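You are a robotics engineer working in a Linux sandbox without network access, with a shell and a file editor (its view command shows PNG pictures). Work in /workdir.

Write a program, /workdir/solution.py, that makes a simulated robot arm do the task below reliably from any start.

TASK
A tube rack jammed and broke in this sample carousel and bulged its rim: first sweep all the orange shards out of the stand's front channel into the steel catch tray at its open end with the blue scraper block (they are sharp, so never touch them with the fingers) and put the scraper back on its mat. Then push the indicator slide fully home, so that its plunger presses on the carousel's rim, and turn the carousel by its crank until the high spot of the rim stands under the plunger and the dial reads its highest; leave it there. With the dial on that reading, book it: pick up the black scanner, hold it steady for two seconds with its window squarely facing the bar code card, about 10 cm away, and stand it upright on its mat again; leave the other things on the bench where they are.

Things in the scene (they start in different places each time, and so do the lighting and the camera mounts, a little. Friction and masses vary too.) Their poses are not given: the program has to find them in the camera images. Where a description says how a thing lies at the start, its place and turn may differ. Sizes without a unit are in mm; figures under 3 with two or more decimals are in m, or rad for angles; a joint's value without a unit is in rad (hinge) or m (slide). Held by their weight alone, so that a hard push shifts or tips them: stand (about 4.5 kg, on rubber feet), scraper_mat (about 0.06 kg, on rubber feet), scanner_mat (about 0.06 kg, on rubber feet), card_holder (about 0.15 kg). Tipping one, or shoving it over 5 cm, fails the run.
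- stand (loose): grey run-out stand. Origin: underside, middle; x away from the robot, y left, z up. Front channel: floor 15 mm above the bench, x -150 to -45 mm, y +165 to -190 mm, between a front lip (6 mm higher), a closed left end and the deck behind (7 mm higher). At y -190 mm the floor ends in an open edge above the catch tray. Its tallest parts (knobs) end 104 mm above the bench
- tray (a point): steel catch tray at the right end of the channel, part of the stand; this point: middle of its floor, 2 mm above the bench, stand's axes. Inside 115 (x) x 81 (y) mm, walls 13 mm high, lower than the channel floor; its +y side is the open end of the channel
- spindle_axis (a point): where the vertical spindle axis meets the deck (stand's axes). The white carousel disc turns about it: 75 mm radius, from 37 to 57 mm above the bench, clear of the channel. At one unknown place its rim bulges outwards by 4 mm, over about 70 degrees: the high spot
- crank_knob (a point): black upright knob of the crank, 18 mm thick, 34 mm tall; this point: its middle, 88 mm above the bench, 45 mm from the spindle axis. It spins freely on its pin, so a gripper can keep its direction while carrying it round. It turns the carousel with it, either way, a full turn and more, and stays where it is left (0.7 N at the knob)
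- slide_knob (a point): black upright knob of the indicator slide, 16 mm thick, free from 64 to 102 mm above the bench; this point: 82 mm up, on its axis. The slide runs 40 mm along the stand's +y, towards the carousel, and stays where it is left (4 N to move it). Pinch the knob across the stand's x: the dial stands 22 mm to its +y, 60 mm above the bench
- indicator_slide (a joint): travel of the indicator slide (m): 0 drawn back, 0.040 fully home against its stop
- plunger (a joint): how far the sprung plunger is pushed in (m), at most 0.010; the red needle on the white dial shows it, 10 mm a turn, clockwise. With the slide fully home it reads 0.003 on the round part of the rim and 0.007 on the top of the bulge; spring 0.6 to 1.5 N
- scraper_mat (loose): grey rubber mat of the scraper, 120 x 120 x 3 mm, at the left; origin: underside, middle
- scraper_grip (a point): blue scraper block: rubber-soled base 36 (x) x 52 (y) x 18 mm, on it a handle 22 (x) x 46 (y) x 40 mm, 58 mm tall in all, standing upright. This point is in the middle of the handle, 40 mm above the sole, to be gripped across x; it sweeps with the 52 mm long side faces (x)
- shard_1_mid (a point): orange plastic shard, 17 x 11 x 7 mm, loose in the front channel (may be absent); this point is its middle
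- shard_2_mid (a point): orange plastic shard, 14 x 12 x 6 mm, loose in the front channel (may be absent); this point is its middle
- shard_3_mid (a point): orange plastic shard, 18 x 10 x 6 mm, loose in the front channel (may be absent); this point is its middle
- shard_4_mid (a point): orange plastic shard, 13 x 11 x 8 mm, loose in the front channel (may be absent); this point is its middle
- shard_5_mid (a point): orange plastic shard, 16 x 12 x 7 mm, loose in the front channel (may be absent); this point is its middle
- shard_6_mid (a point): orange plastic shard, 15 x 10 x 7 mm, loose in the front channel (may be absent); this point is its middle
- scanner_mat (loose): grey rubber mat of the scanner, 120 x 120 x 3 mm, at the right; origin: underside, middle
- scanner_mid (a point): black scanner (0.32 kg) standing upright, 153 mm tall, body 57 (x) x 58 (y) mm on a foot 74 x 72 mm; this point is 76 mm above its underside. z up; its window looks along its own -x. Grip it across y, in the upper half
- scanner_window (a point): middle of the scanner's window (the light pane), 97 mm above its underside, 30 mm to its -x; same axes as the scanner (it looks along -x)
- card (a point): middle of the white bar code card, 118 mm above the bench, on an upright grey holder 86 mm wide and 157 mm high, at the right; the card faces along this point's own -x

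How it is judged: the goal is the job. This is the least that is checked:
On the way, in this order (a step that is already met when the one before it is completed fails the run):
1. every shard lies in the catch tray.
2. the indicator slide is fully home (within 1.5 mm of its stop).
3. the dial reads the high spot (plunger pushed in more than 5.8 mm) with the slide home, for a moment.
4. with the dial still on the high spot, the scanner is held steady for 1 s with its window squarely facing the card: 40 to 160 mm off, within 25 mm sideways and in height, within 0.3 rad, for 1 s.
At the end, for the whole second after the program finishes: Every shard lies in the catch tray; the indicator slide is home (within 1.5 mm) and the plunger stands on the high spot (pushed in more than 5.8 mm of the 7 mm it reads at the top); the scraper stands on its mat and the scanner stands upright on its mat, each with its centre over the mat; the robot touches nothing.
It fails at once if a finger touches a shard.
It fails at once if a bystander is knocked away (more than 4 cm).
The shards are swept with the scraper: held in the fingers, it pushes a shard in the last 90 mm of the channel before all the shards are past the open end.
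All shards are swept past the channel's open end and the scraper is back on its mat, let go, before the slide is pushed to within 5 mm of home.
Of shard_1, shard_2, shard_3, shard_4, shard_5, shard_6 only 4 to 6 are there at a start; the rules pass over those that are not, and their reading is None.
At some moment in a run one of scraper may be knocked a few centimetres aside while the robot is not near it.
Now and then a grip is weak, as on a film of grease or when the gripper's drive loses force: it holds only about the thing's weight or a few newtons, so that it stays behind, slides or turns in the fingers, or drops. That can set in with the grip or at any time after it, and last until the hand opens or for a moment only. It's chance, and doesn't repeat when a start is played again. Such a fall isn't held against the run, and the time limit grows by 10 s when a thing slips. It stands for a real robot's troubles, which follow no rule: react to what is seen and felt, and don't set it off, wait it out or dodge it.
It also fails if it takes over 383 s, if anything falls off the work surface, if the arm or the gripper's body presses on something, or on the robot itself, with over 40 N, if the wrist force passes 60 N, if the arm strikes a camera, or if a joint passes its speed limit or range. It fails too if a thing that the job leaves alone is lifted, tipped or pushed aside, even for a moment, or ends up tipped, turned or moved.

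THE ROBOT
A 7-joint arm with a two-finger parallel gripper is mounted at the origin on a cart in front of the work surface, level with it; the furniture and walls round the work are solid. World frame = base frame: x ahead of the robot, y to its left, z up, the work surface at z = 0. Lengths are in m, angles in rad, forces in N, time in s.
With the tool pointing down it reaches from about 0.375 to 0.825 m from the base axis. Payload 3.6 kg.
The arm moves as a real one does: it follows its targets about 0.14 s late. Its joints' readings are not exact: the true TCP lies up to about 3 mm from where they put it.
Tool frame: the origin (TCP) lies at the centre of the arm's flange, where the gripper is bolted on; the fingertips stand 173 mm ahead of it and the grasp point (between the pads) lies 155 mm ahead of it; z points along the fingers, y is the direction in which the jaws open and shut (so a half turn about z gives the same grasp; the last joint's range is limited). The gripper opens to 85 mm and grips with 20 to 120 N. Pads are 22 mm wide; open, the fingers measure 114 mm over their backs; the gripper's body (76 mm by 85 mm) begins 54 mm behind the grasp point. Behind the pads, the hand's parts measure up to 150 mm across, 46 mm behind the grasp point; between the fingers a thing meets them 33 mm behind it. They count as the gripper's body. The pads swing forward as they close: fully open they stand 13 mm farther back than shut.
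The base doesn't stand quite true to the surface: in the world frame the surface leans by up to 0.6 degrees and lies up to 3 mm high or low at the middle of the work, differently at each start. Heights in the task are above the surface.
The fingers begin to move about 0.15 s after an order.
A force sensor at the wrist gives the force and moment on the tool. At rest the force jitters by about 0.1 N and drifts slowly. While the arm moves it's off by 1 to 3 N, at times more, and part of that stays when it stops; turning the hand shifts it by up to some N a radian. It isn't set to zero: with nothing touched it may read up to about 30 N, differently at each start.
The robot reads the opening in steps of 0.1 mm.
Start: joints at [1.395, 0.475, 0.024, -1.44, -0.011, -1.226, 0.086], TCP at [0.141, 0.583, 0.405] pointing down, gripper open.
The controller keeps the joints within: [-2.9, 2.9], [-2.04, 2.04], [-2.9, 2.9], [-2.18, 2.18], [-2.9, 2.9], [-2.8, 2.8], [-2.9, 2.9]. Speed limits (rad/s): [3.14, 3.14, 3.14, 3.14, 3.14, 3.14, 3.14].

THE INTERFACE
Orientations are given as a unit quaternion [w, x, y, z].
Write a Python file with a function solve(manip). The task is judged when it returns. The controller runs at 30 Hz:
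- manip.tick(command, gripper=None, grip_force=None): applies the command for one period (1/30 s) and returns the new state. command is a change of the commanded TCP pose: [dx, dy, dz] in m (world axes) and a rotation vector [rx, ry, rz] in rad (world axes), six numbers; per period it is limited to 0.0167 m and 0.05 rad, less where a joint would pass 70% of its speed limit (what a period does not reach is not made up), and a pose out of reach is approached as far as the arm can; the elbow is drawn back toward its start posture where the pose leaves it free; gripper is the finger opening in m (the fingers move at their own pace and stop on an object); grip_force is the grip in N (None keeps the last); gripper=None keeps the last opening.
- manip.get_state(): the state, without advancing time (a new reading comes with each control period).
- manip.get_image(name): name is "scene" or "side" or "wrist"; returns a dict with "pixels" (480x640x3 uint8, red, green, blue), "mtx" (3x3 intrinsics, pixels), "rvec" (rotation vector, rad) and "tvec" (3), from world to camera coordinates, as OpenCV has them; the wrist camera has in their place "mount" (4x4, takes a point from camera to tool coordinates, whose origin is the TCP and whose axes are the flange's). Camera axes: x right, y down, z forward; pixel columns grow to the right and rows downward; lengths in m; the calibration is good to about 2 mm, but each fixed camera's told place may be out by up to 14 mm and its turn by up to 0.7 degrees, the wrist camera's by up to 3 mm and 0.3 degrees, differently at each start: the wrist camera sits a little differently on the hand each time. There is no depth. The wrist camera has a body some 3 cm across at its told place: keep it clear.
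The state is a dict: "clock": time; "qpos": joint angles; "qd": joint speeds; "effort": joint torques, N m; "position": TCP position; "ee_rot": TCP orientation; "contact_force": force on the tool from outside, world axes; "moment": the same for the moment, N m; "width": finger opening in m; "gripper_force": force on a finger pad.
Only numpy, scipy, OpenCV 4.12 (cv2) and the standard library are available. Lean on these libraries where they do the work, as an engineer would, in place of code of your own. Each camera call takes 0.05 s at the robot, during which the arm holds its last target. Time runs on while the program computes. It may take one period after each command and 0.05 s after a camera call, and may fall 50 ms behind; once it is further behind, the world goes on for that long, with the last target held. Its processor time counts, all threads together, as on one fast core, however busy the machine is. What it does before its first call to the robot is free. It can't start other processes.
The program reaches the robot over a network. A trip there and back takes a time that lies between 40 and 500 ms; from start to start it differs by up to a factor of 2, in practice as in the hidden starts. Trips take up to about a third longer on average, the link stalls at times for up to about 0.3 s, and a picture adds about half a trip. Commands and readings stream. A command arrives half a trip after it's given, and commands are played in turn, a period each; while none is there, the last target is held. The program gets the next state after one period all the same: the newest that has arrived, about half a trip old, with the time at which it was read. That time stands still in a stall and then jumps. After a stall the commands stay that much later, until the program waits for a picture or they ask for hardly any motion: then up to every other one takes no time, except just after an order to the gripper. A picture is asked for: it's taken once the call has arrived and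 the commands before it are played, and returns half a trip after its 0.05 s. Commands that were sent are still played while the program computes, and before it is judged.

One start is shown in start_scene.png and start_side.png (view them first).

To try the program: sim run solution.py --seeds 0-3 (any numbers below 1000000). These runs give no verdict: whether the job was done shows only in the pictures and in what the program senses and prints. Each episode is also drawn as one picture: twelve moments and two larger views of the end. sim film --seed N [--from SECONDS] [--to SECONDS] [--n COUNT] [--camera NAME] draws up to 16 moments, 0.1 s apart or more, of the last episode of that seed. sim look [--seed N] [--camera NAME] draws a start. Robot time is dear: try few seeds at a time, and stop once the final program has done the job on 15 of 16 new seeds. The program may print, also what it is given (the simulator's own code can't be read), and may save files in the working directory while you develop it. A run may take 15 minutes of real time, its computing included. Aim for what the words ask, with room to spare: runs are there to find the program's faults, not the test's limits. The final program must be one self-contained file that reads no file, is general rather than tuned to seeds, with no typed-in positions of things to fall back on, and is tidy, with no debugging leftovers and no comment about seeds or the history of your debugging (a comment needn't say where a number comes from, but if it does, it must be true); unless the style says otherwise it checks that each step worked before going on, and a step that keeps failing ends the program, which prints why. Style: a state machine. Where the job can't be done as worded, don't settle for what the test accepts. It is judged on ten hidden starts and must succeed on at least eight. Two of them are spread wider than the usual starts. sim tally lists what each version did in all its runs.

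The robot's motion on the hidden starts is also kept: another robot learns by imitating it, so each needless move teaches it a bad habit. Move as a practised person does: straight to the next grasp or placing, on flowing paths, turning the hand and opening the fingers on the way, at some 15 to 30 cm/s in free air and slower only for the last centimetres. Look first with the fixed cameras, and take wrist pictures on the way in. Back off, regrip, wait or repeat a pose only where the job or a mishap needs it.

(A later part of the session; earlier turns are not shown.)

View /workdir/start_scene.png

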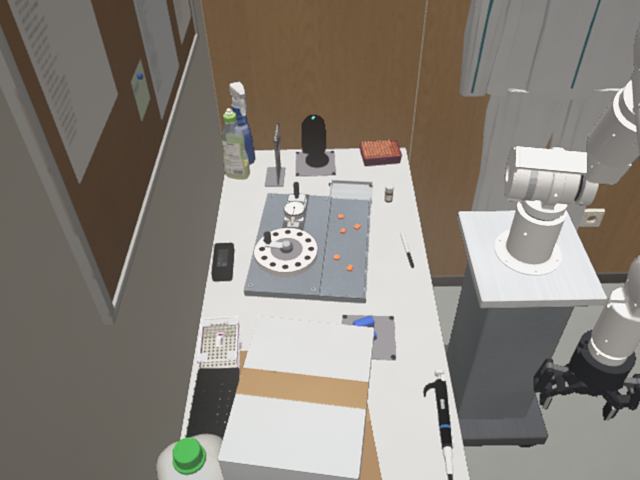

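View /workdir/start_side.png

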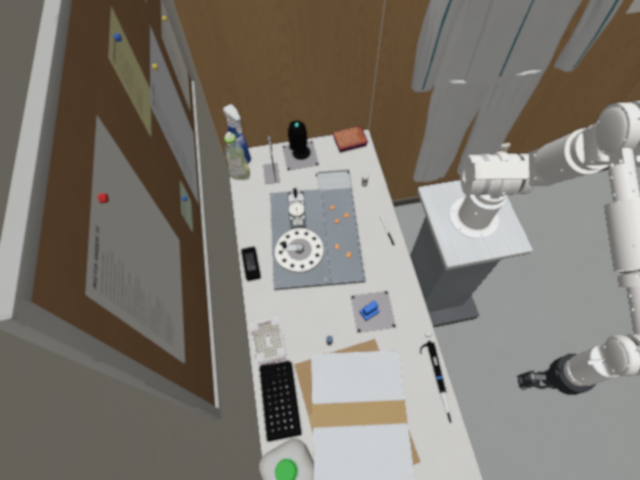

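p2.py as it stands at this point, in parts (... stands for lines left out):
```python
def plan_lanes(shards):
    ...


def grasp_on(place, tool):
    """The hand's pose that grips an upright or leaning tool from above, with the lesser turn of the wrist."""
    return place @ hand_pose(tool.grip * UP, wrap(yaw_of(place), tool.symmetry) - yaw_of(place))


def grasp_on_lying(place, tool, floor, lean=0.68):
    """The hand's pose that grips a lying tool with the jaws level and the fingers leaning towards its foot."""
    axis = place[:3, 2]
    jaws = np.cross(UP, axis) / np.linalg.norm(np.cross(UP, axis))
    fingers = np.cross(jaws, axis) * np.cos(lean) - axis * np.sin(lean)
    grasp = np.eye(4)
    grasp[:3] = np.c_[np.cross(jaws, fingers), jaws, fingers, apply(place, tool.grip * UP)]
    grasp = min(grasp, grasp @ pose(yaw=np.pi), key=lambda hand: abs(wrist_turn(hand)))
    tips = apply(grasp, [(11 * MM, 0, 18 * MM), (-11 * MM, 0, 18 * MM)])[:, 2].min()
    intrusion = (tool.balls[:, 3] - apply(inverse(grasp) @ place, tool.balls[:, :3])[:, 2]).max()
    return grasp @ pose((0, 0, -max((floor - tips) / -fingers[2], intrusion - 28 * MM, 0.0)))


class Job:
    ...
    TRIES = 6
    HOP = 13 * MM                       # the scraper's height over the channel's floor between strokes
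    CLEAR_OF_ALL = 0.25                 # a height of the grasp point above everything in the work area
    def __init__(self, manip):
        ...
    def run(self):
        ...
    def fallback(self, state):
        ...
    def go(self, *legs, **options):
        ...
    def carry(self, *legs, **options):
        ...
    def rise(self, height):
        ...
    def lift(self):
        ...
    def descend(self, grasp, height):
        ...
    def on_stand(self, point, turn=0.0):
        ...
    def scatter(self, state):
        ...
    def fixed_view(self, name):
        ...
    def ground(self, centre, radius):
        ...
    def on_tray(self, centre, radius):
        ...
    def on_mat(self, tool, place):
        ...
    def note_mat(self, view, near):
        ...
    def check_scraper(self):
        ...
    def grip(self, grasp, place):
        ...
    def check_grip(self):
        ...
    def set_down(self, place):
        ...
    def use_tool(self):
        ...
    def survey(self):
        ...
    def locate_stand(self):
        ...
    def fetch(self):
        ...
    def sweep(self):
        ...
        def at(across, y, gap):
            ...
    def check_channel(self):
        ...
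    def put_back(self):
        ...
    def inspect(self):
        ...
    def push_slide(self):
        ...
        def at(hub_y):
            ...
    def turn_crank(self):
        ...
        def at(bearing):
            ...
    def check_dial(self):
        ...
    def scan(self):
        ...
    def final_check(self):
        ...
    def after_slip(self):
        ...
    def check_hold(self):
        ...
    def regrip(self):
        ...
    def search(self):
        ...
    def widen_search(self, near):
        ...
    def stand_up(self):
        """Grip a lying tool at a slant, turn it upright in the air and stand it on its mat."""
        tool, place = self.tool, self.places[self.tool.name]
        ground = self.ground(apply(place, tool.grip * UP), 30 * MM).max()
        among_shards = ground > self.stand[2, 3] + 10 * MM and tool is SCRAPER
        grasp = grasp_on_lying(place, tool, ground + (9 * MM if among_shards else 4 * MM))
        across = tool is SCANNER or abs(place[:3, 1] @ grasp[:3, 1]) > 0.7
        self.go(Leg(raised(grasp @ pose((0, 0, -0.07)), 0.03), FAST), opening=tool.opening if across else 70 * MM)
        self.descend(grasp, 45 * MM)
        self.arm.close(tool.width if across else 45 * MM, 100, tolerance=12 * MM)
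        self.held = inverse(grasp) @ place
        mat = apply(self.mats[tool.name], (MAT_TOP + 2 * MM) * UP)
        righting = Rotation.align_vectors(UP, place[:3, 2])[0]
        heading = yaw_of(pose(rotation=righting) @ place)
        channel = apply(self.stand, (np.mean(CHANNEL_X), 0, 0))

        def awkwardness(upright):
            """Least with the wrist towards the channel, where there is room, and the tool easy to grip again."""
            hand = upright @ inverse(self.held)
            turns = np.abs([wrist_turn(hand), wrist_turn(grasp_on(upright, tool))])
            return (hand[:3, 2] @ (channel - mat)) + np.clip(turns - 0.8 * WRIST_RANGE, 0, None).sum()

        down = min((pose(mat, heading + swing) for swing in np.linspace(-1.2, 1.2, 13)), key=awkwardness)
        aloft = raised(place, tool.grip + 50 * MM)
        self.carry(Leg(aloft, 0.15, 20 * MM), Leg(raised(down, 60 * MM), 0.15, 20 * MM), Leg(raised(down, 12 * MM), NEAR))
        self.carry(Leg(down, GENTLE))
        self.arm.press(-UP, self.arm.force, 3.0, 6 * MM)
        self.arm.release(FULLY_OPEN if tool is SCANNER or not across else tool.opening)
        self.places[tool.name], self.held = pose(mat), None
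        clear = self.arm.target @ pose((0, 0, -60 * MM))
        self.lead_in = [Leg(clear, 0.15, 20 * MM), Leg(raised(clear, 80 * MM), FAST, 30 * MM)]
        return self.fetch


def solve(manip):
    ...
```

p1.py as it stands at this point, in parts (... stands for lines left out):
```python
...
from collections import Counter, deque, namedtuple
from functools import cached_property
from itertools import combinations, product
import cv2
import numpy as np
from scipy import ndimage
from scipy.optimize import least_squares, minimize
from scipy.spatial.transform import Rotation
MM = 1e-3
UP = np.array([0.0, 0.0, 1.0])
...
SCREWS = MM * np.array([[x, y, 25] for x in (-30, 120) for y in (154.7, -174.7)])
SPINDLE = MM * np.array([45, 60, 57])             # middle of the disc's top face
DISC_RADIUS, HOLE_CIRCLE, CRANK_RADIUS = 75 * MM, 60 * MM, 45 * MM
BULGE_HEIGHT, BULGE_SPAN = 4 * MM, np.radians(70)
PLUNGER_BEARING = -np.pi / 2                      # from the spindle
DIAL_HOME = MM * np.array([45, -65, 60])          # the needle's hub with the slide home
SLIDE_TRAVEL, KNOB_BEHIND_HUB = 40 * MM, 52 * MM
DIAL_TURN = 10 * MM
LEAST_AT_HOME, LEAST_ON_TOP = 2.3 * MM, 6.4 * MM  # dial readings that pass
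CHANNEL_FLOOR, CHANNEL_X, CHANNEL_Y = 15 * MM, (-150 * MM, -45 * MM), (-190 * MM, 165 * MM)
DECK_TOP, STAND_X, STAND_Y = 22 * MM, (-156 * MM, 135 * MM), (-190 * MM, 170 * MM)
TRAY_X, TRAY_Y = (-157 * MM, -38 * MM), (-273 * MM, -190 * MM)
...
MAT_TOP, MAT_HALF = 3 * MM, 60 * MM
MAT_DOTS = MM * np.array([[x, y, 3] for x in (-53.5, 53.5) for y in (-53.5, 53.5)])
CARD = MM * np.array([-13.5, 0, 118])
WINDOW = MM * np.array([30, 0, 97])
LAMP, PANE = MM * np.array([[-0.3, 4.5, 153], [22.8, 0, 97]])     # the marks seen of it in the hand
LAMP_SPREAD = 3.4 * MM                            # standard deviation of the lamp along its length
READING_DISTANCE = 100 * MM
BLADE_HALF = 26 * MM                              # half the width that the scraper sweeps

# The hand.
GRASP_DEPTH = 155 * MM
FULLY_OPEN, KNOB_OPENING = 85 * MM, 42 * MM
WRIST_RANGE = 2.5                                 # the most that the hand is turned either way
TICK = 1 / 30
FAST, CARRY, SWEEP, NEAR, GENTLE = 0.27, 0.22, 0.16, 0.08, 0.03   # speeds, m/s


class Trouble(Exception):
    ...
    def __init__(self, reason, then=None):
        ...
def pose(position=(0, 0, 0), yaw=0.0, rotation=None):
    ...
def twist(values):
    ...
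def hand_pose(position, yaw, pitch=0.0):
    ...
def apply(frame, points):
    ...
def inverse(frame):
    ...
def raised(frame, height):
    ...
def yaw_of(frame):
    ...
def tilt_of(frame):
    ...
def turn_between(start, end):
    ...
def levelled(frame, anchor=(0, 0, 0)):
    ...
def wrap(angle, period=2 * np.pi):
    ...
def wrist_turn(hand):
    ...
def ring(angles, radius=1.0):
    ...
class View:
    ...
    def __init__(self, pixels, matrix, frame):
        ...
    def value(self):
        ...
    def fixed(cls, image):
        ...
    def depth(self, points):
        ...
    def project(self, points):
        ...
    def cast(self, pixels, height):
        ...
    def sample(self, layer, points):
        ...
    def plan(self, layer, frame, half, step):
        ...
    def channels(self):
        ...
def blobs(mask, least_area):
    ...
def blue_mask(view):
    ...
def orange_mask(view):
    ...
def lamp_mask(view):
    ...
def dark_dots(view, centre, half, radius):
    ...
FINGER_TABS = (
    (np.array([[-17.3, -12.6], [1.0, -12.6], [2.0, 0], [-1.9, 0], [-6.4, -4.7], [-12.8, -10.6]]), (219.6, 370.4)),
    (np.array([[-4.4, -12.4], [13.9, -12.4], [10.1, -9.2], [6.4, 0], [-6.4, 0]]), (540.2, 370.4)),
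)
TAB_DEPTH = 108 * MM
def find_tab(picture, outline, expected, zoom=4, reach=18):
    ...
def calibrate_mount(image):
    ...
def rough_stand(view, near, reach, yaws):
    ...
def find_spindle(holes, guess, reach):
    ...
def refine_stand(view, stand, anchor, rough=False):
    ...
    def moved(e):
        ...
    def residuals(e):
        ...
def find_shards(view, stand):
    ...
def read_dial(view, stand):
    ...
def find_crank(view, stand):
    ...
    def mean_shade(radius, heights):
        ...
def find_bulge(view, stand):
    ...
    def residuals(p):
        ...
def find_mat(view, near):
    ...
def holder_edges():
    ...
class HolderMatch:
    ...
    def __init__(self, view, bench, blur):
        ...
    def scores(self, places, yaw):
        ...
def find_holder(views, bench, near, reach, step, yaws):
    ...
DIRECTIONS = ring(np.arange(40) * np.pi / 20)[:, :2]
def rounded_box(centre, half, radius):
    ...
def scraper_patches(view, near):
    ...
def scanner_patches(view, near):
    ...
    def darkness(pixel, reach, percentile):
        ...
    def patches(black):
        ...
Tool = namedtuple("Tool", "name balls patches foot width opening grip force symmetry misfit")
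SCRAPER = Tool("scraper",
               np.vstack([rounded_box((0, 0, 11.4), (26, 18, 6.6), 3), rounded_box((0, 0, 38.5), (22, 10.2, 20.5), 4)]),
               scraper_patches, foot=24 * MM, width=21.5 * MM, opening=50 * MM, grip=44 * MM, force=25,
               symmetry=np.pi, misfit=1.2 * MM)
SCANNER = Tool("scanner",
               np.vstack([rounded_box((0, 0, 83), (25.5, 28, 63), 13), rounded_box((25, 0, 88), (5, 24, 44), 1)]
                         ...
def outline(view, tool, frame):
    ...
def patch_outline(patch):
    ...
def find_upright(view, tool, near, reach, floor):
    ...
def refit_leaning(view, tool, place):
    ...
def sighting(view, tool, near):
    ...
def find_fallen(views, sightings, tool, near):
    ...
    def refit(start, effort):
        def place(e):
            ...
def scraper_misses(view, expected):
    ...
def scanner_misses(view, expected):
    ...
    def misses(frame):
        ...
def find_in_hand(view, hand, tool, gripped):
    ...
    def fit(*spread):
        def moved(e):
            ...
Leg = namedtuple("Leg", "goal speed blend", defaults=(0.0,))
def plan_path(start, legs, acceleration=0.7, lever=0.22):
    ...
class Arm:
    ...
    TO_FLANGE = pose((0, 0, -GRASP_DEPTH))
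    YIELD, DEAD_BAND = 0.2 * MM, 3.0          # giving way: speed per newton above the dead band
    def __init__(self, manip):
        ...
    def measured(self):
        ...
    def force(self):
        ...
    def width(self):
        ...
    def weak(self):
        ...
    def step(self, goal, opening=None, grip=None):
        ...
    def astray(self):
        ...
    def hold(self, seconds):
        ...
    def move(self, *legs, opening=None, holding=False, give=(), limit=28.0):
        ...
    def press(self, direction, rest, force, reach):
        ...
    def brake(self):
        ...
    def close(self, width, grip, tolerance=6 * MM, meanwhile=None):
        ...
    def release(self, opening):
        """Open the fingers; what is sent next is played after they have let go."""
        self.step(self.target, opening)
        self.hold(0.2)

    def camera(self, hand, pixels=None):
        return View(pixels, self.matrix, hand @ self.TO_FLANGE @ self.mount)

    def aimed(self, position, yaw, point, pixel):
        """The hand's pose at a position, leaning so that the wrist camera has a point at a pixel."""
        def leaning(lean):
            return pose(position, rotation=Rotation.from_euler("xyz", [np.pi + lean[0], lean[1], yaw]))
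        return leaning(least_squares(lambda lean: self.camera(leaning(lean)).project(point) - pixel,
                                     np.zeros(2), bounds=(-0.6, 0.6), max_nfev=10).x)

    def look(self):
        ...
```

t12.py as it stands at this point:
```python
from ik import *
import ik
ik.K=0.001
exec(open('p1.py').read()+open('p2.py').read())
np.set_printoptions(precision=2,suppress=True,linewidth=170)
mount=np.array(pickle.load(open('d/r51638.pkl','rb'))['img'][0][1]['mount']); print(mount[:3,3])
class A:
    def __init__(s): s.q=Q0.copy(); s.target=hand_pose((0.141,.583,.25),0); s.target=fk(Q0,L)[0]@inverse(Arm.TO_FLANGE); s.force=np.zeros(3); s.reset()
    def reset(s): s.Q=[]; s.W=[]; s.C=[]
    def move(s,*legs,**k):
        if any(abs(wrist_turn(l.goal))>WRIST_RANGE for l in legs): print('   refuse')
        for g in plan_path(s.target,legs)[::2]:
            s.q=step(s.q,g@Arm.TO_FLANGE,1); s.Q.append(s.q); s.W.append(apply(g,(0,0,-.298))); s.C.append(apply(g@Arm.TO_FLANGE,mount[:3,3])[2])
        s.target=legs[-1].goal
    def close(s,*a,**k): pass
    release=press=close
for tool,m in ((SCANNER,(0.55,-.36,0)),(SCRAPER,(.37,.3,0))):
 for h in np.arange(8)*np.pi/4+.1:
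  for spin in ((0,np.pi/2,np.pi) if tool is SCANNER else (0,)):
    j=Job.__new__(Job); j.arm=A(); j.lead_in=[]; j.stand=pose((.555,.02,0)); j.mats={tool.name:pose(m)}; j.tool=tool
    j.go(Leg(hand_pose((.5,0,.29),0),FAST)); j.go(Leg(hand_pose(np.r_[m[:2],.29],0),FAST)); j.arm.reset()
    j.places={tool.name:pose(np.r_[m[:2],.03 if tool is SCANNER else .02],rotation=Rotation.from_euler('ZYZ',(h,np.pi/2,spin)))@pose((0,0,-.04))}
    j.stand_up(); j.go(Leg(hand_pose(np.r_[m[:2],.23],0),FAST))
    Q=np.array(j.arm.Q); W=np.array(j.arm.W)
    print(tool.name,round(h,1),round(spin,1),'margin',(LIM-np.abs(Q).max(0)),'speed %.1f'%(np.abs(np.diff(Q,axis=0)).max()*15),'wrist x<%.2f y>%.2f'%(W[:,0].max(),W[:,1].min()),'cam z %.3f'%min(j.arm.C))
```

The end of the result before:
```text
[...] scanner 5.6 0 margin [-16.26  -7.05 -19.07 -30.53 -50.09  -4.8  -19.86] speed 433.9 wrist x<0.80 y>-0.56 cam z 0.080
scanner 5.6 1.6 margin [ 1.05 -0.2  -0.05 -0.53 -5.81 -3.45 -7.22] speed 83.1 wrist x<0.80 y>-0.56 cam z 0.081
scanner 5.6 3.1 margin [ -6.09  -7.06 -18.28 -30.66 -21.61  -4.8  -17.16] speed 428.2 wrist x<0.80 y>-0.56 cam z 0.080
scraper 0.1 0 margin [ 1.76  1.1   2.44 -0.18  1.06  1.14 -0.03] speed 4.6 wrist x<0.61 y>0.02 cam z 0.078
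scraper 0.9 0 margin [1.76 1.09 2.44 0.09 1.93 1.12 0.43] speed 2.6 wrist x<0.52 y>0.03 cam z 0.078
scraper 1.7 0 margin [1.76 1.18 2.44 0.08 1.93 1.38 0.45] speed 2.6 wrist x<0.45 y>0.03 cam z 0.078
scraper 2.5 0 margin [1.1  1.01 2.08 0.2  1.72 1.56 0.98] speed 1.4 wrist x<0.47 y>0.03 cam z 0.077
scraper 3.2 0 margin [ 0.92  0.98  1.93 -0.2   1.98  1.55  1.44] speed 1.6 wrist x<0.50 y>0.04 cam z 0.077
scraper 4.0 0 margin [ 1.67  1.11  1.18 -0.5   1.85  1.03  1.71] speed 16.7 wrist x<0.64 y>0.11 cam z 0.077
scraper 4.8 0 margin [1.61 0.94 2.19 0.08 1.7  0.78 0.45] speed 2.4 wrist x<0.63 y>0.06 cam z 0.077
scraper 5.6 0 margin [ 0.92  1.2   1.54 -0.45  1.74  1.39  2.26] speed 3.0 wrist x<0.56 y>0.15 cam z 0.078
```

```bash
cd /workdir && python3 - <<'E'
s=open('p2.py').read()
a=s.index('def grasp_on_lying'); b=s.index('class Job')
s=s[:a]+'''def grasp_on_lying(place, tool, floor, lean):
    """The hand's pose that grips a lying tool with the jaws level and the fingers leaning towards its foot."""
    axis = place[:3, 2]
    jaws = np.cross(UP, axis) / np.linalg.norm(np.cross(UP, axis))
    fingers = np.cross(jaws, axis) * np.cos(lean) - axis * np.sin(lean)
    grasp = np.eye(4)
    grasp[:3] = np.c_[np.cross(jaws, fingers), jaws, fingers, apply(place, tool.grip * UP)]
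    tips = apply(grasp, [(11 * MM, 0, 18 * MM), (-11 * MM, 0, 18 * MM)])[:, 2].min()
    intrusion = (tool.balls[:, 3] - apply(inverse(grasp) @ place, tool.balls[:, :3])[:, 2]).max()
    return grasp @ pose((0, 0, -max((floor - tips) / -fingers[2], intrusion - 28 * MM, 0.0)))


def awkwardness(hand):
    """How far a pose of the hand lies outside the easy part of the arm's range."""
    wrist = np.hypot(*apply(hand, (0, 0, -WRIST_DEPTH))[:2])
    return max(abs(wrist_turn(hand)) - 0.75 * WRIST_RANGE, 0) + 10 * max(abs(wrist - 0.56) - 0.13, 0)


def plan_righting(place, tool, floor, spot):
    """The easiest way to stand a lying tool on a spot: the hand's poses at the grasp, halfway and at the end."""
    heading = yaw_of(pose(rotation=Rotation.align_vectors(UP, place[:3, 2])[0]) @ place)
    plans = []
    for lean, flip, swing in product((0.45, 0.7, 0.95), (0, np.pi), np.linspace(-1.8, 1.8, 9)):
        grasp = grasp_on_lying(place, tool, floor, lean) @ pose(yaw=flip)
        upright = pose(spot, heading + swing)
        end = upright @ inverse(place) @ grasp
        through_back = abs(wrist_turn(end) - wrist_turn(grasp)) > np.pi
        cost = sum(map(awkwardness, (grasp, end, grasp_on(upright, tool)))) + 0.05 * abs(swing) + 10 * through_back
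        plans.append((cost + 0.1 * abs(lean - 0.7), grasp, end, swing))
    _, grasp, end, swing = min(plans, key=lambda plan: plan[0])
    return grasp, hand_pose(raised(end, 70 * MM)[:3, 3], yaw_of(grasp) + swing / 2), end


'''+s[b:]
a=s.index('        grasp = grasp_on_lying(place, tool, ground'); b=s.index('        self.arm.press(-UP')
s=s[:a]+'''        mat = apply(self.mats[tool.name], (MAT_TOP + 2 * MM) * UP)
        grasp, halfway, end = plan_righting(place, tool, ground + (9 * MM if among_shards else 4 * MM), mat)
        across = tool is SCANNER or abs(place[:3, 1] @ grasp[:3, 1]) > 0.7
        self.go(Leg(raised(grasp @ pose((0, 0, -0.07)), 0.03), FAST), opening=tool.opening if across else 70 * MM)
        self.descend(grasp, 45 * MM)
        self.arm.close(tool.width if across else 45 * MM, 100, tolerance=12 * MM)
        self.held = inverse(grasp) @ place
        self.go(Leg(raised(grasp, tool.grip + 50 * MM), 0.15, 20 * MM), Leg(halfway, 0.15, 30 * MM),
                Leg(raised(end, 60 * MM), 0.15, 20 * MM), Leg(raised(end, 12 * MM), NEAR), Leg(end, GENTLE), holding=True)
'''+s[b:]
open('p2.py','w').write(s)
s=open('p1.py').read()
s=s.replace("GRASP_DEPTH = 155 * MM\n","GRASP_DEPTH, WRIST_DEPTH = 155 * MM, 300 * MM     # from the grasp point back to the flange, and to the wrist\n")
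open('p1.py','w').write(s)
E
python3 t12.py
```

```text
[ 0.07 -0.02  0.03]
scanner 0.1 0 margin [1.81 0.72 2.46 0.24 1.19 0.85 0.38] speed 2.4 wrist x<0.80 y>-0.39 cam z 0.110
scanner 0.1 1.6 margin [2.26 0.68 1.59 0.31 2.12 0.84 2.2 ] speed 1.3 wrist x<0.80 y>-0.36 cam z 0.111
scanner 0.1 3.1 margin [1.76 0.72 2.46 0.6  1.71 0.84 0.62] speed 1.7 wrist x<0.80 y>-0.53 cam z 0.111
scanner 0.9 0 margin [2.04 0.72 1.85 0.94 1.62 0.85 1.21] speed 1.2 wrist x<0.71 y>-0.62 cam z 0.120
scanner 0.9 1.6 margin [2.61 1.   1.95 0.04 1.83 1.37 1.75] speed 2.2 wrist x<0.71 y>-0.36 cam z 0.111
scanner 0.9 3.1 margin [2.04 0.72 1.85 0.94 1.62 0.85 1.21] speed 1.2 wrist x<0.71 y>-0.62 cam z 0.121
scanner 1.7 0 margin [2.22 0.75 1.68 0.47 1.63 0.99 1.89] speed 1.1 wrist x<0.56 y>-0.56 cam z 0.156
scanner 1.7 1.6 margin [2.02 1.05 2.26 0.21 1.25 1.37 0.73] speed 1.7 wrist x<0.58 y>-0.37 cam z 0.078
scanner 1.7 3.1 margin [2.22 0.75 1.68 0.47 1.63 0.99 1.89] speed 1.1 wrist x<0.56 y>-0.56 cam z 0.156
scanner 2.5 0 margin [2.61 0.89 2.15 0.2  2.13 1.36 1.85] speed 1.1 wrist x<0.70 y>-0.36 cam z 0.120
scanner 2.5 1.6 margin [2.61 0.9  2.14 0.19 2.13 1.36 1.85] speed 1.1 wrist x<0.70 y>-0.36 cam z 0.121
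scanner 2.5 3.1 margin [2.61 0.9  2.14 0.19 2.13 1.36 1.85] speed 1.1 wrist x<0.70 y>-0.36 cam z 0.121
scanner 3.2 0 margin [1.75 1.13 2.45 0.18 1.26 1.37 0.25] speed 2.3 wrist x<0.66 y>-0.40 cam z 0.162
scanner 3.2 1.6 margin [1.75 1.13 2.45 0.18 1.26 1.37 0.25] speed 2.3 wrist x<0.66 y>-0.40 cam z 0.162
scanner 3.2 3.1 margin [1.75 1.13 2.45 0.18 1.26 1.37 0.25] speed 2.3 wrist x<0.66 y>-0.40 cam z 0.162
scanner 4.0 0 margin [2.11 0.73 1.69 0.66 1.83 1.12 1.49] speed 1.4 wrist x<0.61 y>-0.61 cam z 0.078
scanner 4.0 1.6 margin [2.11 0.73 1.69 0.66 1.83 1.12 1.49] speed 1.4 wrist x<0.61 y>-0.61 cam z 0.078
scanner 4.0 3.1 margin [2.11 0.73 1.69 0.66 1.83 1.12 1.49] speed 1.4 wrist x<0.61 y>-0.61 cam z 0.078
scanner 4.8 0 margin [2.21 0.55 1.56 0.4  2.28 0.91 1.67] speed 1.4 wrist x<0.59 y>-0.61 cam z 0.110
scanner 4.8 1.6 margin [2.21 0.55 1.56 0.4  2.28 0.91 1.67] speed 1.4 wrist x<0.59 y>-0.61 cam z 0.111
scanner 4.8 3.1 margin [2.21 0.53 1.61 0.6  2.28 0.91 1.27] speed 1.5 wrist x<0.66 y>-0.61 cam z 0.111
scanner 5.6 0 margin [ 1.67  0.06  1.33 -0.19  1.31  0.34  1.32] speed 11.4 wrist x<0.74 y>-0.52 cam z 0.110
scanner 5.6 1.6 margin [2.14 0.36 1.27 0.28 0.83 0.3  1.83] speed 13.8 wrist x<0.74 y>-0.52 cam z 0.111
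scanner 5.6 3.1 margin [1.96 0.03 0.67 0.79 1.11 0.34 1.76] speed 11.2 wrist x<0.74 y>-0.52 cam z 0.111
scraper 0.1 0 margin [0.99 0.75 1.79 0.32 2.47 1.12 1.12] speed 1.4 wrist x<0.62 y>0.30 cam z 0.076
scraper 0.9 0 margin [1.76 1.08 2.44 0.19 2.17 1.1  0.54] speed 2.2 wrist x<0.54 y>0.08 cam z 0.076
scraper 1.7 0 margin [1.76 1.17 2.44 0.16 2.13 1.37 0.53] speed 2.3 wrist x<0.52 y>0.06 cam z 0.076
scraper 2.5 0 margin [1.09 0.99 2.08 0.24 2.15 1.26 0.96] speed 1.4 wrist x<0.59 y>0.12 cam z 0.080
scraper 3.2 0 margin [ 1.25  1.01  2.18 -0.08  2.29  0.93  1.81] speed 1.3 wrist x<0.68 y>0.19 cam z 0.041
scraper 4.0 0 margin [ 1.73  0.99  2.39 -0.16  2.1   0.9   2.13] speed 1.7 wrist x<0.67 y>0.15 cam z 0.041
scraper 4.8 0 margin [1.36 0.97 2.1  0.09 2.05 1.28 0.95] speed 1.9 wrist x<0.39 y>0.13 cam z 0.041
scraper 5.6 0 margin [1.21 1.12 2.06 0.17 2.24 1.5  0.46] speed 1.8 wrist x<0.56 y>0.13 cam z 0.080
```

```bash
cd /workdir && python3 - <<'E'
s=open('p2.py').read()
s=s.replace('''    """How far a pose of the hand lies outside the easy part of the arm's range."""
    wrist = np.hypot(*apply(hand, (0, 0, -WRIST_DEPTH))[:2])
    return max(abs(wrist_turn(hand)) - 0.75 * WRIST_RANGE, 0) + 10 * max(abs(wrist - 0.56) - 0.13, 0)
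''','''    """How far a pose of the hand lies outside the easy part of the arm's range, or leans out to the room's side."""
    x, y, _ = apply(hand, (0, 0, -WRIST_DEPTH))
    excess = [abs(wrist_turn(hand)) - 0.75 * WRIST_RANGE, 10 * (abs(np.hypot(x, y) - 0.56) - 0.13),
              4 * (abs(y) - abs(hand[1, 3]))]
    return np.clip(excess, 0, None).sum()
''').replace("product((0.45, 0.7, 0.95)","product((0.3, 0.5, 0.7, 0.9)").replace("Leg(raised(grasp, tool.grip + 50 * MM), 0.15, 20 * MM)","Leg(raised(grasp, 70 * MM), 0.15, 20 * MM)")
open('p2.py','w').write(s)
E
python3 t12.py; python3 -c "
exec(open('p1.py').read()+open('off.py').read())
L,V,H=load('48575'); v=[V[i] for i,x in enumerate(L['img']) if x[0]=='side'][0]
for z in (-.7,-.8,-.9): print(v.cast((400,205),z), v.cast((600,160),z))
print(v.cast((300,138),0),v.cast((235,200),0))"
```

```text
[ 0.07 -0.02  0.03]
scanner 0.1 0 margin [2.22 0.48 1.54 0.27 1.95 1.14 2.2 ] speed 1.4 wrist x<0.74 y>-0.36 cam z 0.127
scanner 0.1 1.6 margin [2.22 0.48 1.54 0.27 1.95 1.14 2.2 ] speed 1.4 wrist x<0.75 y>-0.36 cam z 0.128
scanner 0.1 3.1 margin [2.32 0.3  1.4  0.48 2.41 1.14 1.49] speed 1.3 wrist x<0.75 y>-0.36 cam z 0.129
scanner 0.9 0 margin [1.77 1.06 2.46 0.11 0.91 1.37 0.11] speed 3.0 wrist x<0.67 y>-0.38 cam z 0.127
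scanner 0.9 1.6 margin [1.77 1.06 2.46 0.11 0.91 1.37 0.11] speed 3.0 wrist x<0.67 y>-0.38 cam z 0.128
scanner 0.9 3.1 margin [1.77 1.06 2.46 0.11 0.91 1.37 0.11] speed 2.9 wrist x<0.67 y>-0.38 cam z 0.129
scanner 1.7 0 margin [1.96 1.05 2.26 0.2  1.26 1.37 0.72] speed 1.8 wrist x<0.58 y>-0.37 cam z 0.078
scanner 1.7 1.6 margin [1.96 1.05 2.26 0.2  1.26 1.37 0.72] speed 1.8 wrist x<0.58 y>-0.37 cam z 0.078
scanner 1.7 3.1 margin [2.18 0.54 1.64 0.41 1.71 1.07 1.81] speed 1.2 wrist x<0.55 y>-0.52 cam z 0.164
scanner 2.5 0 margin [2.58 0.95 2.26 0.15 2.12 1.37 1.86] speed 1.2 wrist x<0.69 y>-0.36 cam z 0.127
scanner 2.5 1.6 margin [2.58 0.95 2.26 0.15 2.12 1.37 1.86] speed 1.2 wrist x<0.70 y>-0.36 cam z 0.128
scanner 2.5 3.1 margin [2.58 0.95 2.26 0.15 2.12 1.37 1.86] speed 1.2 wrist x<0.69 y>-0.36 cam z 0.127
scanner 3.2 0 margin [1.78 1.07 2.34 0.19 1.3  1.37 0.32] speed 2.2 wrist x<0.67 y>-0.40 cam z 0.164
scanner 3.2 1.6 margin [1.78 1.07 2.34 0.19 1.3  1.37 0.32] speed 2.2 wrist x<0.67 y>-0.40 cam z 0.164
scanner 3.2 3.1 margin [1.78 1.07 2.34 0.19 1.3  1.37 0.32] speed 2.2 wrist x<0.67 y>-0.40 cam z 0.164
scanner 4.0 0 margin [2.35 0.38 1.51 0.5  1.98 1.33 1.29] speed 1.5 wrist x<0.63 y>-0.51 cam z 0.127
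scanner 4.0 1.6 margin [2.35 0.38 1.51 0.5  1.98 1.33 1.28] speed 1.5 wrist x<0.63 y>-0.51 cam z 0.128
scanner 4.0 3.1 margin [2.34 0.38 1.51 0.5  1.98 1.33 1.28] speed 1.5 wrist x<0.63 y>-0.51 cam z 0.129
scanner 4.8 0 margin [2.25 0.36 1.49 0.35 2.28 1.15 1.61] speed 1.5 wrist x<0.58 y>-0.55 cam z 0.127
scanner 4.8 1.6 margin [2.25 0.36 1.49 0.35 2.28 1.15 1.6 ] speed 1.5 wrist x<0.58 y>-0.56 cam z 0.128
scanner 4.8 3.1 margin [2.32 0.39 1.53 0.55 2.28 1.15 1.22] speed 1.5 wrist x<0.67 y>-0.56 cam z 0.129
scanner 5.6 0 margin [2.25 0.68 1.7  0.18 2.01 0.93 2.22] speed 1.5 wrist x<0.70 y>-0.48 cam z 0.127
scanner 5.6 1.6 margin [2.24 0.68 1.7  0.18 2.01 0.93 2.22] speed 1.5 wrist x<0.70 y>-0.48 cam z 0.128
scanner 5.6 3.1 margin [2.39 0.39 1.54 0.61 2.42 0.93 1.18] speed 1.4 wrist x<0.70 y>-0.48 cam z 0.129
scraper 0.1 0 margin [1.76 1.11 2.44 0.   1.72 1.55 0.2 ] speed 3.3 wrist x<0.48 y>-0.03 cam z 0.124
scraper 0.9 0 margin [1.76 1.06 2.4  0.12 1.91 1.36 0.39] speed 2.7 wrist x<0.59 y>0.01 cam z 0.124
scraper 1.7 0 margin [1.76 1.08 2.42 0.08 1.85 1.43 0.34] speed 2.9 wrist x<0.55 y>-0.00 cam z 0.124
scraper 2.5 0 margin [1.4  1.   2.22 0.24 2.05 1.01 1.38] speed 1.1 wrist x<0.64 y>0.08 cam z 0.018
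scraper 3.2 0 margin [1.49 0.91 2.35 0.03 2.23 0.82 2.08] speed 1.2 wrist x<0.70 y>0.18 cam z 0.018
scraper 4.0 0 margin [ 1.76  0.91  2.44 -0.02  2.09  0.83  2.26] speed 1.2 wrist x<0.68 y>0.14 cam z 0.018
scraper 4.8 0 margin [1.62 0.91 2.19 0.09 1.96 0.75 0.82] speed 2.0 wrist x<0.69 y>0.12 cam z 0.049
scraper 5.6 0 margin [1.3  1.18 2.05 0.15 2.11 1.38 0.38] speed 2.0 wrist x<0.60 y>0.09 cam z 0.109
[ 0.   -0.56 -0.7 ] [-1.22 -0.67 -0.7 ]
[-0.03 -0.62 -0.8 ] [-1.32 -0.73 -0.8 ]
[-0.06 -0.69 -0.9 ] [-1.41 -0.8  -0.9 ]
[ 0.52 -0.49  0.  ] [ 0.79 -0.24  0.  ]
```

```bash
cd /workdir && python3 - <<'E'
s=open('p2.py').read()
a=s.index('def awkwardness'); b=s.index('def plan_righting')
s=s[:a]+s[b:]
s=s.replace("def plan_righting(place, tool, floor, spot):","def plan_righting(arm, place, tool, floor, spot):").replace("sum(map(awkwardness,","sum(map(arm.awkwardness,").replace("plan_righting(place, tool, ground","plan_righting(self.arm, place, tool, ground")
open('p2.py','w').write(s)
s=open('p1.py').read()
s=s.replace('''    def aimed(self''','''    def awkwardness(self, hand):
        """How far a pose strays from the arm's easy range, leans to the room's side, or brings the camera low."""
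        x, y, _ = apply(hand, (0, 0, -WRIST_DEPTH))
        excess = [abs(wrist_turn(hand)) - 0.75 * WRIST_RANGE, 10 * (abs(np.hypot(x, y) - 0.56) - 0.13),
                  4 * (abs(y) - abs(hand[1, 3])), 50 * (50 * MM - self.camera(hand).frame[2, 3])]
        return np.clip(excess, 0, None).sum()

    def aimed(self''')
open('p1.py','w').write(s)
E
sed -i 's/^class A:/class A(Arm):/; s/    def __init__(s): s.q=/    force=np.zeros(3)\n    def __init__(s): s.mount=mount; s.matrix=np.eye(3); s.q=/' t12.py; python3 t12.py | grep scraper; cat p1.py p2.py topple.py rec.py > devt.py; sim run devt.py --seeds 2,4
```

```text
scraper 0.1 0 margin [1.76 1.11 2.44 0.   1.72 1.55 0.2 ] speed 3.3 wrist x<0.48 y>-0.03 cam z 0.124
scraper 0.9 0 margin [1.76 1.06 2.4  0.12 1.91 1.36 0.39] speed 2.7 wrist x<0.59 y>0.01 cam z 0.124
scraper 1.7 0 margin [1.76 1.08 2.42 0.08 1.85 1.43 0.34] speed 2.9 wrist x<0.55 y>-0.00 cam z 0.124
scraper 2.5 0 margin [1.76 1.02 2.39 0.09 1.99 1.2  0.45] speed 2.4 wrist x<0.64 y>0.04 cam z 0.124
scraper 3.2 0 margin [ 1.16  1.05  2.12 -0.11  2.33  0.98  1.72] speed 1.4 wrist x<0.67 y>0.19 cam z 0.049
scraper 4.0 0 margin [ 1.66  0.99  2.27 -0.23  2.06  0.9   2.  ] speed 2.0 wrist x<0.66 y>0.16 cam z 0.049
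scraper 4.8 0 margin [1.62 0.91 2.19 0.09 1.96 0.75 0.82] speed 2.0 wrist x<0.69 y>0.12 cam z 0.049
scraper 5.6 0 margin [1.3  1.18 2.05 0.15 2.11 1.38 0.38] speed 2.0 wrist x<0.60 y>0.09 cam z 0.109
seed 2: ran (100.07 s, 0.57 s of it while the program computed)
  peaks (forces smoothed over 0.04 s; joint_speed as a share of its limit): {'wrist_N': 21.82, 'joint_speed': 0.47}
  printed:
      0.0 s  survey
      0.0 s  locate_stand
        [ 0.5385 -0.0212  0.0004] -0.0915 5 [-0.08    0.0805 -0.115   0.0805]
      4.3 s  fetch
        [ 0.3976  0.251  -0.0001] (array([0.393 , 0.2637, 0.0029]), np.float64(0.5040191387294636)) 9.418487608555022e-05
             test topple
     13.7 s  check_hold
             the scraper is out of the fingers
     14.2 s  fetch
        [ 0.3976  0.251  -0.0001] (array([0.3927, 0.2545, 0.0029]), np.float64(0.0018929049470477733)) 0.00010428215224228722
     18.4 s  sweep
             the grip went slack
     18.9 s  check_hold
       inhand [ 1.1569 -0.1245 16.8975 -0.    ] 35.1 [ 0.3764  0.3211 18.8803  0.125 ] 0.8
     19.5 s  regrip
     21.2 s  sweep
       inhand [-0.6261  0.1306  0.1434 -0.    ] 0.7 [-1.3763  0.2933  0.9936  0.8447] 0.4
        [ 0.5376 -0.0206 -0.0005] 0.0025110063003482897
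     25.9 s  sweep
       inhand [-0.3284 -0.1951  2.0062 -0.    ] 4.7 [-1.2494  0.1763  3.6012  0.483 ] 0.2
             the scraper has slipped in the fingers
     28.4 s  regrip
     30.1 s  sweep
       inhand [ 0.3457  0.0012  0.626  -0.    ] 1.7 [-0.9252  0.338   2.2643  1.317 ] 0.3
        [ 0.5384 -0.0221  0.0011] 0.004771653704029394
     34.4 s  check_channel
       inhand [ 0.2744 -0.0627  0.6382 -0.    ] 1.6 [-0.5973  0.2296  1.9518  0.6976] 0.2
     34.9 s  put_back
       inhand [ 0.3228  0.0749  0.5917 -0.    ] 1.5 [-0.6634  0.379   1.9836  0.8929] 0.3
     39.3 s  inspect
       scraper [-0.0017 -0.0008  0.    ] 0.000632981991573872
     42.3 s  push_slide
       scraper [ 0.0436 -0.032   0.    ] 0.0012581109241155918
       pressed 10.255667906714653 0.01331454089527342
     48.3 s  turn_crank
        [ 0.0449 -0.0642  0.06  ] 2.7222222222222228
        [  7.5   134.871]
     54.1 s  check_dial
             the dial reads 6.69 mm
       holder [-0.0002 -0.0033 -0.0003] -0.2707111300245963 -0.23823750672527863 0.8333292504219012
     57.1 s  fetch
        [ 0.5958 -0.3342 -0.0028] (array([ 0.5926, -0.3497,  0.0002]), np.float64(0.12150656499105934)) 0.0007681758586147209
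             test topple
     66.2 s  check_hold
             the scanner is out of the fingers
     66.7 s  fetch
        [ 0.5958 -0.3342 -0.0028] (array([ 0.6119, -0.3702,  0.0002]), np.float64(0.6630834472865395)) 0.035353025285474016
             the scanner is not seen standing there
     68.8 s  search
       fallen [[-0.8729  0.3734  0.3139  0.4661]
     [ 0.307  -0.0795  0.9484 -0.3578]
     [ 0.3791  0.9243 -0.0452  0.0386]
     [ 0.      0.      0.      1.    ]] 0.0017616795807786226
     72.2 s  stand_up
     82.1 s  fetch
        [ 0.5958 -0.3342 -0.0028] (array([ 0.5982, -0.3396,  0.0002]), np.float64(1.4847092604163772)) 0.0006729864707157923
     88.0 s  scan
       inhand [-1.0185 -0.2889 -0.152   0.    ] 1.9 [ 0.0685 -0.5008 -2.0936 -0.6027] 1.4
       inhand [-1.014  -0.2894 -0.1542  0.    ] 1.9 [ 0.0733 -0.5007 -2.0901 -0.5872] 1.4
     93.2 s  put_back
       inhand [-0.9187 -0.2556 -0.112   0.    ] 0.9 [-0.1039 -0.417  -1.5961 -0.5131] 0.6
     96.4 s  final_check
        scanner [-0.0022 -0.002   0.    ] 0.0009117054346971305
       scraper [ 0.045  -0.0309  0.    ] 0.0012496245432797972
    Done: shards in the tray, dial on the high spot, card scanned, tools on their mats.
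    key 50710
seed 4: stopped at 127.66 s: the arm or the gripper's body pressed on something with over 40 N (gripper body on indicator_slide_c1) (127.66 s, 1.35 s of it while the program computed)
  peaks (forces smoothed over 0.04 s; joint_speed as a share of its limit): {'wrist_N': 59.07, 'joint_speed': 0.74}
  printed:
      0.0 s  survey
      0.0 s  locate_stand
        [ 0.5573 -0.0118  0.0048] -0.0961 4 [-0.08    0.0535 -0.1165  0.1273]
      4.3 s  fetch
        [0.3587 0.2868 0.0037] (array([0.3481, 0.2934, 0.0067]), np.float64(-0.3237735227497297)) 0.00020751768739689608
             test topple
     13.6 s  check_hold
             the scraper is out of the fingers
     14.1 s  fetch
        [0.3587 0.2868 0.0037] (array([0.3114, 0.3333, 0.0067]), np.float64(1.6464291148273782)) 0.007154132540007359
             the scraper is not seen standing there
     16.6 s  search
       fallen [[-0.0033 -0.7832 -0.6217  0.3351]
     [ 0.0001 -0.6217  0.7832  0.2981]
     [-1.      0.0025  0.0021  0.0286]
     [ 0.      0.      0.      1.    ]] 0.0012827842450789544
     20.8 s  stand_up
     29.9 s  fetch
        [0.3587 0.2868 0.0037] (array([0.3603, 0.2847, 0.0067]), np.float64(-0.9023527408505432)) 0.00030878885907376254
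     36.4 s  sweep
       inhand [-4.0561  0.163  -0.016  -0.    ] 2.2 [-4.3084  0.2082  0.2373  0.2574] 0.4
        [ 0.558  -0.0105  0.002 ] -0.0005842969074873491
     41.5 s  sweep
       inhand [-4.5453  0.3037 -0.2454  0.    ] 2.9 [-4.231   0.1854 -0.7316 -0.3031] 0.6
        [ 0.559  -0.0107  0.003 ] None
     47.6 s  check_channel
       inhand [-4.5081  0.2171 -0.2457  0.    ] 2.6 [-4.6753  0.1588 -0.3465  0.4853] 0.3
     48.2 s  put_back
       inhand [-4.5312  0.3948 -0.1811  0.    ] 2.8 [-4.6502  0.354  -0.2509  0.3165] 0.6
     52.7 s  inspect
       scraper [-0.0042 -0.0022  0.    ] 0.0016094120749695529
     55.8 s  push_slide
       scraper [-0.0042 -0.0022  0.    ] 0.0016093496225148016
       pressed 10.177440643620029 0.011972058183816813
     61.2 s  turn_crank
        [ 0.0452 -0.0647  0.06  ] 2.7500000000000004
        [   9.     -172.5705]
     67.2 s  check_dial
             the dial reads 6.69 mm
       holder [-0.0001 -0.0005  0.0034] -0.08305113525703818 -0.09058985616110199 0.7753590434359566
     70.3 s  fetch
        [ 0.5072 -0.3793  0.0045] (array([ 0.5357, -0.3646,  0.0075]), np.float64(0.07200747356253437)) 0.0012190718012987307
             test topple
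     79.4 s  check_hold
             the scanner is out of the fingers
     80.0 s  fetch
        [ 0.5072 -0.3793  0.0045] (array([ 0.5707, -0.2951,  0.0075]), np.float64(1.5994016343535102)) 0.01079317362333183
             the scanner is not seen standing there
     82.0 s  search
       fallen [[ 0.0255 -0.9991  0.0349  0.565 ]
     [-0.0872  0.0325  0.9957 -0.3526]
     [-0.9959 -0.0285 -0.0863  0.0394]
     [ 0.      0.      0.      1.    ]] 0.0016019348937860313
     85.5 s  stand_up
             the fingers shut to 38 mm, not 54 mm
     90.1 s  search
       fallen [[ 0.0291 -0.9929  0.115   0.5672]
     [-0.0504  0.1134  0.9923 -0.3556]
     [-0.9983 -0.0347 -0.0468  0.0339]
     [ 0.      0.      0.      1.    ]] 0.0010407481232852873
     94.9 s  stand_up
             the fingers shut to 38 mm, not 54 mm
     99.4 s  search
       fallen [[ 0.0389 -0.9853  0.1664  0.561 ]
     [-0.0293  0.1654  0.9858 -0.3628]
     [-0.9988 -0.0432 -0.0224  0.0301]
     [ 0.      0.      0.      1.    ]] 0.0010263797815063592
    104.1 s  stand_up
             the hand met 23 N
    108.5 s  search
       fallen [[ 0.0639 -0.9852  0.159   0.5589]
     [-0.0441  0.1563  0.9867 -0.377 ]
     [-0.997  -0.0701 -0.0335  0.0312]
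     [ 0.      0.      0.      1.    ]] 0.0009101444334368221
    113.2 s  stand_up
             the hand met 22 N
    117.5 s  search
       fallen [[ 0.063  -0.9852  0.1596  0.5563]
     [-0.0352  0.1576  0.9869 -0.3912]
     [-0.9974 -0.0678 -0.0247  0.03  ]
     [ 0.      0.      0.      1.    ]] 0.0010838965703939012
    122.3 s  stand_up
seed 2 drawn, picture: /workdir/pics/film_58_2.png
seed 4 drawn, picture: /workdir/pics/film_58_4.png
2 run
```

View /workdir/pics/film_58_4.png

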